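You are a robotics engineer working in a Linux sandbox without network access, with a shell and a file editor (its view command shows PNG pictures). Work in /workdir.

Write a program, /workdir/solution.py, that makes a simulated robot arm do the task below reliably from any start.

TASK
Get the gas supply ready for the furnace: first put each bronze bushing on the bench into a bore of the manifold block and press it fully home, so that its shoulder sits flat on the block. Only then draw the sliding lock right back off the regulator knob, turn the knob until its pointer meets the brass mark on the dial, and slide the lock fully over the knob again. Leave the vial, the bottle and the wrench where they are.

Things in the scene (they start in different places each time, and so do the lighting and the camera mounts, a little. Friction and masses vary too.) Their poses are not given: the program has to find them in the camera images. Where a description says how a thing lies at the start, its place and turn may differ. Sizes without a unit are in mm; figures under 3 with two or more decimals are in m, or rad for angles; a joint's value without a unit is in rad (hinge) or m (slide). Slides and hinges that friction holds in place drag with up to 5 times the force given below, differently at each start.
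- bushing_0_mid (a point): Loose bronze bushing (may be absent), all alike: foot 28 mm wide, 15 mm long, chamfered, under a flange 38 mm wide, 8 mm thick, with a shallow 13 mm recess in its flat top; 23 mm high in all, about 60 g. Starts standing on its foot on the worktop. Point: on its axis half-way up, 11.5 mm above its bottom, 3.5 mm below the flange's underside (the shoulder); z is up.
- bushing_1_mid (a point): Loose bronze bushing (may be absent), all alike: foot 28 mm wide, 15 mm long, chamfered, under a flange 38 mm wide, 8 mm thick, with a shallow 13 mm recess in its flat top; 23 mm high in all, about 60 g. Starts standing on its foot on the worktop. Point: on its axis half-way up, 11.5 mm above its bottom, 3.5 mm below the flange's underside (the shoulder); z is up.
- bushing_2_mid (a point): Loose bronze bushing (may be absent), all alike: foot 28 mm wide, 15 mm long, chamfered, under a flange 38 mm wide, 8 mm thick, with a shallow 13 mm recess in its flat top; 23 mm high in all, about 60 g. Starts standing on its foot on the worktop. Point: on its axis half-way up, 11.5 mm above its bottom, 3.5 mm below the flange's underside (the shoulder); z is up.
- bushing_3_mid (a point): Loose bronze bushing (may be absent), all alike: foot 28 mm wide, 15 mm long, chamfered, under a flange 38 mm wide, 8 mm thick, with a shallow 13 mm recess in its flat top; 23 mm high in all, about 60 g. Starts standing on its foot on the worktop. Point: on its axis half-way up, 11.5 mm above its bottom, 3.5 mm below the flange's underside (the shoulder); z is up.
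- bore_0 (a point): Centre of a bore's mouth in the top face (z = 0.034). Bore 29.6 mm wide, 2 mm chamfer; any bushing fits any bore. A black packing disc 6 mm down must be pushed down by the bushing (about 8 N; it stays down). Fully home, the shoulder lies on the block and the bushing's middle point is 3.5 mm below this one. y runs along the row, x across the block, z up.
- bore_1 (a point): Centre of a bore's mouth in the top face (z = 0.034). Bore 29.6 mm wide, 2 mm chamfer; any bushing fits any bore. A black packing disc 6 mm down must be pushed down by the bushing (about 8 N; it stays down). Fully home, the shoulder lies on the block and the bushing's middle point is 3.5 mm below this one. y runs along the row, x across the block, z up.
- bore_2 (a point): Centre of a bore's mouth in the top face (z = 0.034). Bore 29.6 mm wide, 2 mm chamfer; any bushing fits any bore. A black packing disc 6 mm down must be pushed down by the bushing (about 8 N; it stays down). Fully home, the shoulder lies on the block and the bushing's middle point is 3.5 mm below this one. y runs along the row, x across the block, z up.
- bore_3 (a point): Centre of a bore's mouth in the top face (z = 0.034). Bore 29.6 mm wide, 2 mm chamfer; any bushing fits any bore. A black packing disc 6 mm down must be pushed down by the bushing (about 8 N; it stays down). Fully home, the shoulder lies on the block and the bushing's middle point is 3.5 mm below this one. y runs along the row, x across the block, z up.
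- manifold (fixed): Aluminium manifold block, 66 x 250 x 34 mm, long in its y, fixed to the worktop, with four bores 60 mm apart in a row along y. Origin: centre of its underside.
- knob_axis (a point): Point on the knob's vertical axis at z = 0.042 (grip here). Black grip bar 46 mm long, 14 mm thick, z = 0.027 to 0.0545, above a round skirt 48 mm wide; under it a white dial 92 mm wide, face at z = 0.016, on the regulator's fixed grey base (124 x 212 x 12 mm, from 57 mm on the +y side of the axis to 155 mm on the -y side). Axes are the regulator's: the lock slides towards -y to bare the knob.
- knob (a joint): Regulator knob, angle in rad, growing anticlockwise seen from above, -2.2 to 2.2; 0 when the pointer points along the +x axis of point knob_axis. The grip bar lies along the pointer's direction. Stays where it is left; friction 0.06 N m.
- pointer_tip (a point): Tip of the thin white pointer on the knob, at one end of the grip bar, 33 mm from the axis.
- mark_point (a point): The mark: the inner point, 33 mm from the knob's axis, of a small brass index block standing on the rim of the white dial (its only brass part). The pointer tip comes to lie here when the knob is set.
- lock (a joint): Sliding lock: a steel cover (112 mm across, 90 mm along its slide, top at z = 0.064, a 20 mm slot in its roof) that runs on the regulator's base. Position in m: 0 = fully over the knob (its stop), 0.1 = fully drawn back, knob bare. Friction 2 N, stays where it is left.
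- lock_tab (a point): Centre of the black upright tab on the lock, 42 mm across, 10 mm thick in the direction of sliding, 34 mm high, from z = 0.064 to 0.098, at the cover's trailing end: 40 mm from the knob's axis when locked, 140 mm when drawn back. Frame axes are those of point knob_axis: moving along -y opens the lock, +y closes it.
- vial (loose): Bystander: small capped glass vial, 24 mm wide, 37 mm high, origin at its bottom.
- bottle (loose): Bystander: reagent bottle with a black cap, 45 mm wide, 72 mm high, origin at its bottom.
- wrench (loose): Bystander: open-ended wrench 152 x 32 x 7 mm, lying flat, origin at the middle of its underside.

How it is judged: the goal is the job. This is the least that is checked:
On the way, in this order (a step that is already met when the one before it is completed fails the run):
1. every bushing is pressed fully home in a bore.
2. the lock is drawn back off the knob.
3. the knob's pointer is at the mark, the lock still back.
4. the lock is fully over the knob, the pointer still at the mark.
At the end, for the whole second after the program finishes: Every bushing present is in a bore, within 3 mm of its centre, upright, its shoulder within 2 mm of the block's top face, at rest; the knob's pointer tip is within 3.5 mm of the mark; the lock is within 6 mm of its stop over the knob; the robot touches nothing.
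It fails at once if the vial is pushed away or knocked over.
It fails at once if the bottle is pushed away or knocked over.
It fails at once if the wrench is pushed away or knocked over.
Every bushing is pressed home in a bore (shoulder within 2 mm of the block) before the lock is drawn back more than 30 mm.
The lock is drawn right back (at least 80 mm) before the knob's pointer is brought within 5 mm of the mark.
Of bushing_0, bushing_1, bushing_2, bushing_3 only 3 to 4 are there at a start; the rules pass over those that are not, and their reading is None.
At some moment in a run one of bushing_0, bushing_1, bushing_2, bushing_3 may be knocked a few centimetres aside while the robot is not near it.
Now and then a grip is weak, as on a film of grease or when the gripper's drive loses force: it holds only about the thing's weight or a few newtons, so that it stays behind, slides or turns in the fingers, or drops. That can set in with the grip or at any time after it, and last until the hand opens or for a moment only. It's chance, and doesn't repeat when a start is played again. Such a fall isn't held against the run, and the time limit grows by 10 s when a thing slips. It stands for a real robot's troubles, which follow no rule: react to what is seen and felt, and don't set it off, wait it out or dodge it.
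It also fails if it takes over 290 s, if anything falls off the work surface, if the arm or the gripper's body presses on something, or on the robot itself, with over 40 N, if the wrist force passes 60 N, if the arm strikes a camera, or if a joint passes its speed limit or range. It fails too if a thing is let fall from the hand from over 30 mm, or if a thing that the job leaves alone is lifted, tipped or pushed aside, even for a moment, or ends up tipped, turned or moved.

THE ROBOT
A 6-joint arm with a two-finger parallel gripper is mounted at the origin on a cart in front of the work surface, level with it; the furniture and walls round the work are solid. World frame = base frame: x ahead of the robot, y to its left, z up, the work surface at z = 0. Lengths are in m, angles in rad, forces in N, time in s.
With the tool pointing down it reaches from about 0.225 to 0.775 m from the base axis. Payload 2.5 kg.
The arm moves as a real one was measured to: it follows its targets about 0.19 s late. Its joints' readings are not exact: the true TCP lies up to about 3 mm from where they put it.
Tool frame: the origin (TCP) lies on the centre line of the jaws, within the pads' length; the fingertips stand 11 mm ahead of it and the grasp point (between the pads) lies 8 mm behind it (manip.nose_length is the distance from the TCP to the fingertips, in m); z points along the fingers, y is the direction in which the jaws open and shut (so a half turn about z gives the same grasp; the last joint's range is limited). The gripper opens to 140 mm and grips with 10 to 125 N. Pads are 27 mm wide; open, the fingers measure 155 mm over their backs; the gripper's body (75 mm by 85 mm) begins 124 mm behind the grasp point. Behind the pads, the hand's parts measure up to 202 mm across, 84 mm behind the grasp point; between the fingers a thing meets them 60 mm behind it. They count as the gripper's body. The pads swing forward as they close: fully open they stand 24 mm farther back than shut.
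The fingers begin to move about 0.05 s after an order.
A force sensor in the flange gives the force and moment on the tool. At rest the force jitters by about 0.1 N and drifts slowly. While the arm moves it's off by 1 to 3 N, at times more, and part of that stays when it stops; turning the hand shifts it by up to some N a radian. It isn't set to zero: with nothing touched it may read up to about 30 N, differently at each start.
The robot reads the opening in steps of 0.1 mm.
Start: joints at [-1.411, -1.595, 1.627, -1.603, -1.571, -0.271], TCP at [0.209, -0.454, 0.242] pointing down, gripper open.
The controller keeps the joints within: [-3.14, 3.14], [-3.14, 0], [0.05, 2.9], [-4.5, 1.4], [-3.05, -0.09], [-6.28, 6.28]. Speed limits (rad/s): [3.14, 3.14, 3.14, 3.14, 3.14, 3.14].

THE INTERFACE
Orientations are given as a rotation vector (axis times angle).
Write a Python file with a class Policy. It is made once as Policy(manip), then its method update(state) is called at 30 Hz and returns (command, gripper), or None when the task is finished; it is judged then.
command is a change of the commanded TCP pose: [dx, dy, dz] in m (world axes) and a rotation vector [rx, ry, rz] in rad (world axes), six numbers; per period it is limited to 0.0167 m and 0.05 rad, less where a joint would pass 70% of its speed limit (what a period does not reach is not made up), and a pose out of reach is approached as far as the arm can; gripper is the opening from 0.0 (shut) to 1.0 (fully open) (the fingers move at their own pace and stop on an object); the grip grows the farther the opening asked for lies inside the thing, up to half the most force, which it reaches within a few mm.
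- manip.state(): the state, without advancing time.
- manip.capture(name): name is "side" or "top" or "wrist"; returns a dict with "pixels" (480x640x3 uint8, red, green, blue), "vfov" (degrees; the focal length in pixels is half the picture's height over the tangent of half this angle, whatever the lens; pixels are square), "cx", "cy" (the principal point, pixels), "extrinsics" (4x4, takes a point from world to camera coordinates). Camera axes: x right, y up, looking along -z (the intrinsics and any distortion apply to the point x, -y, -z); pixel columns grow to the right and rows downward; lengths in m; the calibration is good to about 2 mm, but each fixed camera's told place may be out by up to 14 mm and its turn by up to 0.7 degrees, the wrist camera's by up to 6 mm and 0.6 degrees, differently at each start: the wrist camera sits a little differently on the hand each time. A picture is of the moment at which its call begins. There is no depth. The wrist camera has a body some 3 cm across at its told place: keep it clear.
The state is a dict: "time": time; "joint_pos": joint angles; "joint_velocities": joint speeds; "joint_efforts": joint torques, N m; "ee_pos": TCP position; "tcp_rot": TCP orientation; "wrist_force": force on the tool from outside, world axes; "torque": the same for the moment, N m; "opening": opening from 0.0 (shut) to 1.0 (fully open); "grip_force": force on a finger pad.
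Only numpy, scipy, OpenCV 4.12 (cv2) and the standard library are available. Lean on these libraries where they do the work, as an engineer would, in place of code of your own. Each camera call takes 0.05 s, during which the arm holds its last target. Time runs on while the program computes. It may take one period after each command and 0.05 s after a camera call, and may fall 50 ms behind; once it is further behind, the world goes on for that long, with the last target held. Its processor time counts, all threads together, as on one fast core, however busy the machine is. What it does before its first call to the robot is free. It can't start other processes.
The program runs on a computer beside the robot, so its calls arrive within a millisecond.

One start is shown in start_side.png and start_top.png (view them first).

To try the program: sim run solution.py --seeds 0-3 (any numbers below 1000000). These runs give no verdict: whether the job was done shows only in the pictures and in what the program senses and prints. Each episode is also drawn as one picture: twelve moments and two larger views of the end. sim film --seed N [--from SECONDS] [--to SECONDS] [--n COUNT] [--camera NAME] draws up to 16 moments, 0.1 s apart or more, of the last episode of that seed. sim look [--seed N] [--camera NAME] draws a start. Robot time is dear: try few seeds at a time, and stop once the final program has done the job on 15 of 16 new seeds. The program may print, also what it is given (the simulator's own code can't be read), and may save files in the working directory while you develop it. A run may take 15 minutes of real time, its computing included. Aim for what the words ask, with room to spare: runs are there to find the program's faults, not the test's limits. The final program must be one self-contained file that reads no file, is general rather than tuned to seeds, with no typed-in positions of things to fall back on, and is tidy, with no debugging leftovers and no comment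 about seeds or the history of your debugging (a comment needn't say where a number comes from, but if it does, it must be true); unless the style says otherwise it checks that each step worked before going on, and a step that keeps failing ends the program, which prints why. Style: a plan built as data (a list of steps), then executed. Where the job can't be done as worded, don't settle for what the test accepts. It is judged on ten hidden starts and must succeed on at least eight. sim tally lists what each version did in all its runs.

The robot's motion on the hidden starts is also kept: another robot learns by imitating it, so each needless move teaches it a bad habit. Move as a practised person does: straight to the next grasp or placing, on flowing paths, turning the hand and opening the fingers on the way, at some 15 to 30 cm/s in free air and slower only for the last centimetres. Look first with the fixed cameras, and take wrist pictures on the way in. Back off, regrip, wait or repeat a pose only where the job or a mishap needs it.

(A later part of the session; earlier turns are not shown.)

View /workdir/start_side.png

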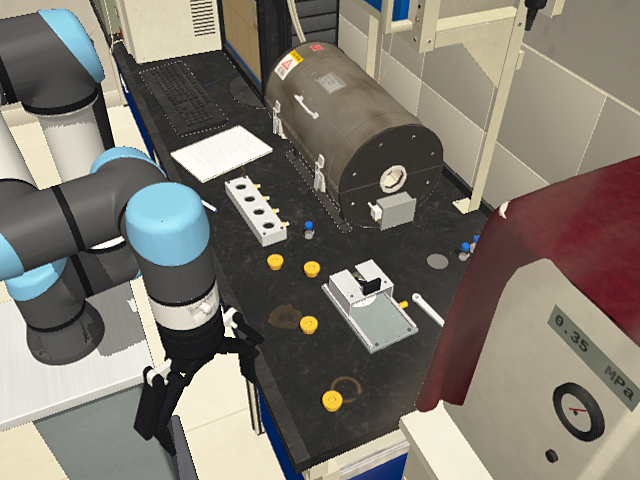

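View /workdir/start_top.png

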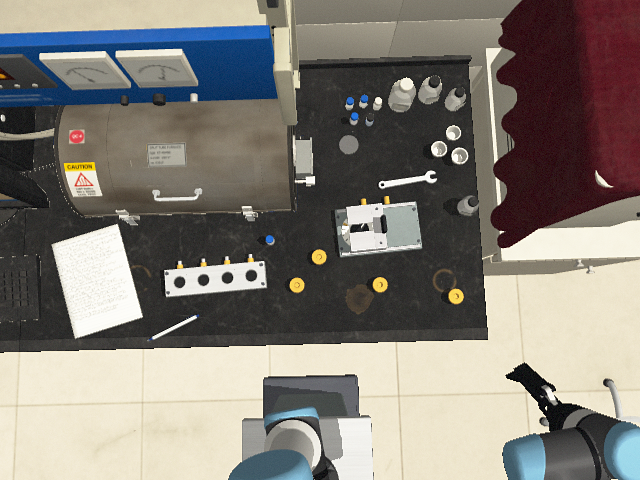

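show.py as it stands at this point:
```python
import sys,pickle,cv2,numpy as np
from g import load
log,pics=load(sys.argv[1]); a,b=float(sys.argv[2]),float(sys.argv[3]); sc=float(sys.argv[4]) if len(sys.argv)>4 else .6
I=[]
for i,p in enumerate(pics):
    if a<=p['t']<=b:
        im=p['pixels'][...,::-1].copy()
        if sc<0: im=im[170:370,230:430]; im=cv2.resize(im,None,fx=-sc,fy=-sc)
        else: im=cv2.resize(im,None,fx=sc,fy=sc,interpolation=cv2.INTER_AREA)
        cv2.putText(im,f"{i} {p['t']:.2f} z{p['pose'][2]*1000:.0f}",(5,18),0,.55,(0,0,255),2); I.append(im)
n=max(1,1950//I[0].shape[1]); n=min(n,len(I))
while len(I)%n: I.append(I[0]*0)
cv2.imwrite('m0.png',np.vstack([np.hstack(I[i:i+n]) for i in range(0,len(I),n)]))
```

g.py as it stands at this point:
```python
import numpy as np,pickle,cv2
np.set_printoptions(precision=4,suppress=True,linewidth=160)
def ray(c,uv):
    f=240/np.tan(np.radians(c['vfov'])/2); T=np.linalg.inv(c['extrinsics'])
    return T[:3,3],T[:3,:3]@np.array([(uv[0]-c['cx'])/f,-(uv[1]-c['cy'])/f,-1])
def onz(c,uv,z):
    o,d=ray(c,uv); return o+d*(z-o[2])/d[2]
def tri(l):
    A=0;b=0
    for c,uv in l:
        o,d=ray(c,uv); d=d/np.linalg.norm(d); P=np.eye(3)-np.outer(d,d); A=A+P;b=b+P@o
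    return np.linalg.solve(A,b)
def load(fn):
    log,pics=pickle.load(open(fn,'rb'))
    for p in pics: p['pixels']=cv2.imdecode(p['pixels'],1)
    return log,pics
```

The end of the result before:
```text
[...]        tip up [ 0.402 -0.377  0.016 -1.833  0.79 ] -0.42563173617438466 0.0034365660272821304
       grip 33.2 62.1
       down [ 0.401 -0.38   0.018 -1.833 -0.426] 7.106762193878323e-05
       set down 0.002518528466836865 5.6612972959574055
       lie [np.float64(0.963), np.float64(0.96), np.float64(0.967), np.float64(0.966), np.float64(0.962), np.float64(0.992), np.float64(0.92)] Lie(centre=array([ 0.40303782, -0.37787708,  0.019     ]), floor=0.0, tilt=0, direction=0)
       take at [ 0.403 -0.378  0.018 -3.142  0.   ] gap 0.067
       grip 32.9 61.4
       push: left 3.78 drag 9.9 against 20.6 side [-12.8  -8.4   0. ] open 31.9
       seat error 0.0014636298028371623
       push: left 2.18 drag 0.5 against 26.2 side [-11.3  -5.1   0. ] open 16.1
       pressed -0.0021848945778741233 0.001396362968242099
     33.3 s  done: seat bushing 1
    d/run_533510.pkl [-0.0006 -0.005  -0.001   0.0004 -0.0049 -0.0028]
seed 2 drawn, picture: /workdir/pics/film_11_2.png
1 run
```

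```bash
cd /workdir; python3 show.py d/run_533510.pkl 24.3 34 -2.4; python3 -c "
from g import *
log,pics=load('d/run_533510.pkl')
f0=None
for st,p,m,g in log[::2]:
  if 23.8<st['time']<25 or 27<st['time']<33.3: print(round(st['time'],2),p[:3]*1000,(m[:3]*1000).round(1),round(st['opening']*140,1),round(st['grip_force'],1),(st['wrist_force']).round(1))
"
```

View /workdir/m0.png

View /workdir/pics/film_11_2.png

```text
23.84 [ 402.0647 -379.5188   51.3303] [ 401.9 -380.1   51.5] 50.0 0.0 [ -1.4  -3.7 -10.8]
23.91 [ 402.1527 -379.3941   51.1969] [ 402.  -379.9   51.3] 50.0 0.0 [ -1.8  -3.1 -11. ]
23.98 [ 402.2642 -379.2575   51.0558] [ 402.2 -379.9   51.2] 50.0 0.0 [ -2.1  -4.  -11.3]
24.09 [ 402.413  -379.0707   50.8442] [ 402.2 -379.8   51.1] 50.0 0.0 [ -1.8  -3.6 -11.1]
24.16 [ 402.562  -378.8865   50.6236] [ 402.3 -379.5   51. ] 50.0 0.0 [ -1.7  -3.  -11.4]
24.23 [ 402.6639 -378.7548   50.4472] [ 402.3 -379.3   50.8] 50.0 0.0 [ -1.2  -3.4 -10.4]
24.29 [ 402.7236 -378.5922   50.259 ] [ 402.5 -379.1   50.6] 50.0 0.0 [ -2.6  -3.4 -11.1]
24.41 [ 402.8123 -378.3774   49.9698] [ 402.5 -379.    50.4] 50.0 0.0 [ -2.7  -3.9 -11.2]
24.48 [ 402.8892 -378.1735   49.6563] [ 402.6 -378.8   50.3] 50.0 0.0 [ -1.8  -3.7 -10.8]
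24.54 [ 402.9461 -378.0528   49.4157] [ 402.7 -378.5   50. ] 50.0 0.0 [ -2.   -3.7 -10.2]
24.61 [ 402.9377 -377.8906   49.2041] [ 402.8 -378.4   49.8] 50.0 0.0 [ -2.2  -3.8 -11.6]
24.73 [ 402.9838 -377.6181   48.4976] [ 402.7 -378.2   49.5] 50.0 0.0 [ -3.   -3.7 -11.5]
24.79 [ 403.0422 -377.4275   42.5873] [ 402.9 -378.1   49.4] 50.0 0.0 [ -2.6  -3.6 -11.3]
24.86 [ 403.0254 -377.4066   35.3166] [ 402.9 -378.    48.7] 50.0 0.0 [ -2.7  -3.5 -10. ]
24.93 [ 402.9825 -377.3579   29.5156] [ 403.  -377.9   46.2] 50.0 0.0 [ -3.1  -2.9 -10.7]
27.02 [ 459.2259 -100.6292   66.6702] [ 446.8 -165.    62.5] 31.9 61.6 [ -3.6  -5.2 -13.1]
27.09 [462.8815 -82.8794  67.7193] [ 450.7 -146.6   63.8] 31.9 61.6 [ -3.   -3.8 -12.5]
27.16 [466.8115 -65.2612  68.7208] [ 455.  -126.7   65.1] 31.9 61.6 [ -2.1  -3.  -11.7]
27.27 [472.779  -37.9429  70.1674] [461.3 -95.7  67.1] 31.9 61.6 [ -3.   -2.8 -12.5]
27.34 [477.4146 -16.7753  71.2108] [464.3 -80.8  67.9] 31.9 61.6 [ -4.2  -4.7 -12.1]
27.41 [481.1753   0.869   72.033 ] [468.4 -62.5  68.9] 31.9 61.6 [ -4.3  -4.3 -11.6]
27.48 [484.928   18.4473  72.8181] [472.9 -42.8  69.9] 31.9 61.6 [ -2.9  -3.6 -12.5]
27.59 [490.6923  45.8251  73.9272] [479.4 -12.   71.5] 31.9 61.6 [ -3.7  -3.6 -11.7]
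27.66 [495.1188  66.844   74.7031] [482.4   2.8  72.2] 31.9 61.6 [ -3.8  -5.5 -12. ]
27.73 [498.81    84.4921  75.2999] [486.5  21.1  73. ] 31.9 61.6 [ -2.8  -3.4 -11.3]
27.79 [502.5515 102.0956  75.8591] [490.8  40.8  73.9] 31.9 61.6 [ -2.5  -3.8 -12.1]
27.91 [508.3301 129.4832  76.5868] [497.1  71.5  75. ] 31.9 61.6 [ -2.8  -2.7 -11.3]
27.98 [512.7748 150.5489  77.0697] [500.   86.3  75.5] 31.9 61.6 [ -3.5  -4.8 -11.8]
28.04 [516.4758 168.2072  77.3843] [504.1 104.6  76.1] 31.9 61.6 [ -3.2  -5.2 -12.1]
28.11 [520.2946 185.6637  77.6377] [508.5 124.2  76.7] 31.9 61.6 [ -3.3  -3.4 -10.9]
28.23 [526.0373 213.0676  77.857 ] [514.8 155.1  77.4] 31.9 61.6 [ -2.2  -3.6 -11.3]
28.29 [530.362  233.8678  77.8795] [517.7 169.9  77.6] 31.9 61.6 [ -3.2  -5.5 -11.8]
28.36 [533.9581 251.4547  77.7649] [521.8 188.1  77.9] 31.9 61.6 [ -3.1  -4.5 -10.9]
28.43 [537.7148 269.0951  77.5049] [526.1 207.8  78.1] 31.9 61.6 [ -1.9  -3.6 -11.4]
28.54 [543.431  296.4928  76.6768] [532.3 238.4  78.1] 31.9 61.6 [ -2.3  -2.4 -11.5]
28.61 [547.779  317.3817  75.5964] [535.2 253.3  77.9] 31.9 61.6 [ -3.   -4.9 -12.4]
28.68 [550.7987 332.0967  74.345 ] [539.3 271.6  77.6] 31.9 61.6 [ -1.8  -4.2 -11.6]
28.74 [553.1507 343.6046  72.8567] [543.5 291.1  77.1] 31.9 61.6 [ -2.3  -2.5 -11.1]
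28.86 [556.0262 357.7689  69.0532] [549.  319.3  75.3] 31.9 61.6 [ -2.5  -2.1 -12. ]
28.93 [556.5549 360.3431  64.674 ] [551.3 331.3  74. ] 31.9 61.6 [ -3.3  -2.9 -11.8]
28.99 [556.5546 360.3181  59.575 ] [553.5 342.5  72. ] 31.9 61.6 [ -2.4  -2.4 -10.6]
29.06 [556.5541 360.3038  55.7867] [554.9 350.5  68.9] 31.9 61.6 [ -2.5  -3.1 -11.3]
29.12 [556.5538 360.2968  54.3296] [555.7 355.1  64.8] 31.9 61.6 [ -3.   -3.2 -11.9]
29.19 [556.5538 360.2968  52.9963] [556.  357.6  61. ] 31.9 61.6 [ -2.9  -3.7 -11.4]
29.26 [556.5538 360.2968  51.6629] [556.2 358.9  57.9] 31.9 61.6 [ -3.3  -3.1 -11.5]
29.32 [556.5538 360.2968  50.3296] [556.3 359.6  55.6] 31.9 61.6 [ -2.9  -3.2 -11.9]
29.39 [556.5411 360.2868  48.9963] [556.4 359.7  54.1] 31.9 63.1 [-10.6  -9.2   3.5]
29.46 [556.5369 360.2798  47.6629] [556.3 359.6  52.5] 31.9 61.9 [ -6.1  -8.1 -10.2]
29.52 [556.5294 360.2694  46.3296] [556.1 359.6  50.7] 31.9 62.0 [-6.9 -8.4 -8.4]
29.59 [556.5076 360.2489  45.2096] [556.2 359.5  49.6] 31.9 62.7 [-10.   -9.8  -1.7]
29.66 [556.4822 360.2249  44.3684] [556.2 359.6  48.4] 31.9 62.7 [-10.5 -10.1  -1.8]
29.73 [556.4563 360.2019  43.7382] [556.1 359.5  47.1] 31.9 62.8 [-10.8  -9.9  -1.3]
29.79 [556.4279 360.1777  43.2632] [556.1 359.5  46.1] 31.9 62.8 [-11.  -10.2  -1.8]
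29.86 [556.3995 360.153   42.8632] [556.  359.5  45.2] 31.9 62.8 [-11.3 -10.4  -2. ]
29.93 [556.3701 360.1276  42.4632] [556.1 359.5  44.5] 31.9 62.8 [-11.2 -10.5  -1.8]
29.99 [556.3412 360.1017  42.0635] [556.  359.5  43.9] 31.9 62.8 [-11.1 -10.5  -1.6]
30.06 [556.3126 360.0768  41.6635] [556.  359.4  43.4] 31.9 62.8 [-11.1 -10.1  -1.8]
30.12 [556.2859 360.0532  41.2635] [555.9 359.4  42.9] 31.9 62.8 [-10.7 -10.1  -1.9]
30.19 [556.2593 360.031   40.8636] [556.  359.5  42.6] 31.9 62.8 [-10.9  -9.8  -2. ]
30.26 [556.2341 360.0103  40.4636] [555.9 359.4  42.1] 31.9 62.8 [-10.5  -9.6  -1.9]
30.32 [556.2098 359.9892  40.0643] [555.9 359.4  41.7] 31.9 62.8 [-10.3  -9.7  -1.5]
30.39 [556.1822 359.9674  39.6793] [555.9 359.4  41.3] 31.9 63.0 [-11.7  -9.7   1.5]
30.46 [556.1434 359.9399  39.3366] [555.9 359.4  41.2] 31.9 63.5 [-14.  -10.8   5. ]
30.52 [556.1208 359.924   41.1065] [555.8 359.5  41.1] 31.9 63.9 [-15.7 -11.4   9. ]
30.64 [556.1208 359.924   41.1065] [555.8 359.4  41.2] 31.9 63.5 [-13.6 -10.9   4.7]
30.71 [556.1208 359.924   41.1065] [556.  359.6  40.9] 41.8 0.0 [ -3.6  -3.4 -11.5]
30.82 [555.927  359.9743  44.0592] [556.2 359.9  41.1] 49.9 0.0 [ -2.9  -3.2 -11. ]
30.89 [555.5281 360.0778  50.1381] [556.1 359.9  41.2] 50.0 0.0 [ -3.   -3.3 -11.5]
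30.96 [555.1975 360.1635  55.175 ] [555.9 359.9  42.5] 50.0 0.0 [ -3.3  -3.6 -11.9]
31.02 [555.1434 360.1776  56.    ] [555.7 359.9  45.7] 50.0 0.0 [ -3.3  -3.7 -12.2]
31.09 [555.1434 360.1776  56.    ] [555.6 360.   49.6] 50.0 0.0 [ -3.3  -3.5 -11.4]
31.16 [555.1434 360.1776  56.    ] [555.5 360.1  52.6] 50.0 0.0 [ -2.9  -3.3 -11.5]
31.23 [555.1434 360.1776  56.    ] [555.4 360.2  54.3] 50.0 0.0 [ -2.7  -3.6 -11.8]
31.29 [555.1434 360.1776  56.    ] [555.3 360.1  55.2] 47.6 0.0 [ -3.   -3.3 -11.6]
31.36 [555.1434 360.1776  56.    ] [555.3 360.1  55.6] 31.8 0.0 [ -2.7  -3.4 -11.9]
31.43 [555.1434 360.1776  55.3333] [555.2 360.1  55.9] 17.0 0.0 [ -2.7  -2.9 -11.7]
31.49 [555.1434 360.1776  54.    ] [555.2 360.2  56. ] 16.1 0.0 [ -2.8  -3.1 -11.8]
31.56 [555.1434 360.1776  52.6667] [555.2 360.2  55.8] 15.9 0.0 [ -2.9  -2.9 -11.8]
31.62 [555.1434 360.1776  51.3333] [555.2 360.1  55.1] 15.9 0.0 [ -2.7  -3.1 -11.6]
31.69 [555.1434 360.1776  50.    ] [555.2 360.1  54.1] 15.9 0.0 [ -3.2  -3.2 -11.1]
31.76 [555.1434 360.1776  48.6889] [555.2 360.2  52.9] 15.9 0.0 [ -3.   -3.3 -11.3]
31.82 [555.1434 360.1776  47.6463] [555.1 360.2  51.6] 15.9 0.0 [ -2.7  -3.1 -11.3]
31.89 [555.1434 360.1776  46.8632] [555.2 360.1  50.4] 15.9 0.0 [ -2.9  -2.9 -11.3]
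31.96 [555.1434 360.1776  46.2751] [555.2 360.1  49.2] 15.9 0.0 [ -3.2  -3.  -11.6]
32.02 [555.1434 360.1776  45.8333] [555.1 360.1  48.2] 15.9 0.0 [ -3.4  -2.8 -11.1]
32.09 [555.1434 360.1776  45.4333] [555.1 360.2  47.4] 15.9 0.0 [ -3.2  -3.5 -11.4]
32.16 [555.1434 360.1776  45.0333] [555.2 360.1  46.7] 15.9 0.0 [ -2.8  -3.  -11.2]
32.23 [555.1434 360.1776  44.6333] [555.1 360.1  46.2] 15.9 0.0 [ -3.1  -3.3 -11. ]
32.29 [555.1434 360.1776  44.2333] [555.2 360.1  45.7] 15.9 0.0 [ -2.8  -3.2 -11.2]
32.36 [555.1434 360.1776  43.8333] [555.2 360.1  45.2] 15.9 0.0 [ -2.8  -3.2 -11. ]
32.42 [555.1434 360.1776  43.4333] [555.1 360.1  44.9] 15.9 0.0 [ -3.2  -3.4 -11.1]
32.49 [555.1434 360.1776  43.0333] [555.2 360.1  44.4] 15.9 2.7 [-4.7 -3.7 -5.9]
32.56 [555.1423 360.1771  42.6333] [555.2 360.2  44.4] 15.9 4.2 [-6.8 -4.9 -2.5]
32.62 [555.1301 360.1716  42.2615] [555.3 360.2  44.3] 16.1 6.6 [-9.2 -6.2  2.3]
32.69 [555.1097 360.1627  41.9318] [555.3 360.2  44.3] 16.1 8.7 [-10.5  -6.6   6.4]
32.76 [555.0792 360.1497  41.6436] [555.3 360.2  44.2] 16.1 10.8 [-12.6  -7.4  10.9]
32.83 [555.0612 360.1418  44.1849] [555.4 360.3  44.2] 16.1 12.7 [-14.   -8.3  14.4]
32.89 [555.0612 360.1418  46.5639] [555.4 360.2  44.1] 16.1 12.8 [-14.2  -8.3  14.7]
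32.96 [555.0612 360.1418  51.4619] [555.3 360.2  44.4] 16.1 4.3 [-7.1 -5.4 -2.5]
33.02 [555.0612 360.1418  55.5202] [555.1 360.1  45.1] 15.9 0.0 [ -3.4  -3.3 -11.7]
33.09 [555.0612 360.1418  56.1849] [555.  360.1  47.6] 15.9 0.0 [ -3.7  -3.  -12.2]
33.16 [555.0612 360.1418  56.1849] [555.1 360.1  50.8] 18.4 0.0 [ -3.3  -3.6 -11.5]
33.23 [555.0612 360.1418  56.1849] [555.2 360.1  53.4] 34.2 0.0 [ -3.1  -3.7 -11.8]
33.29 [555.0612 360.1418  56.1849] [555.2 360.1  54.8] 48.9 0.0 [ -3.   -3.3 -11.5]
```

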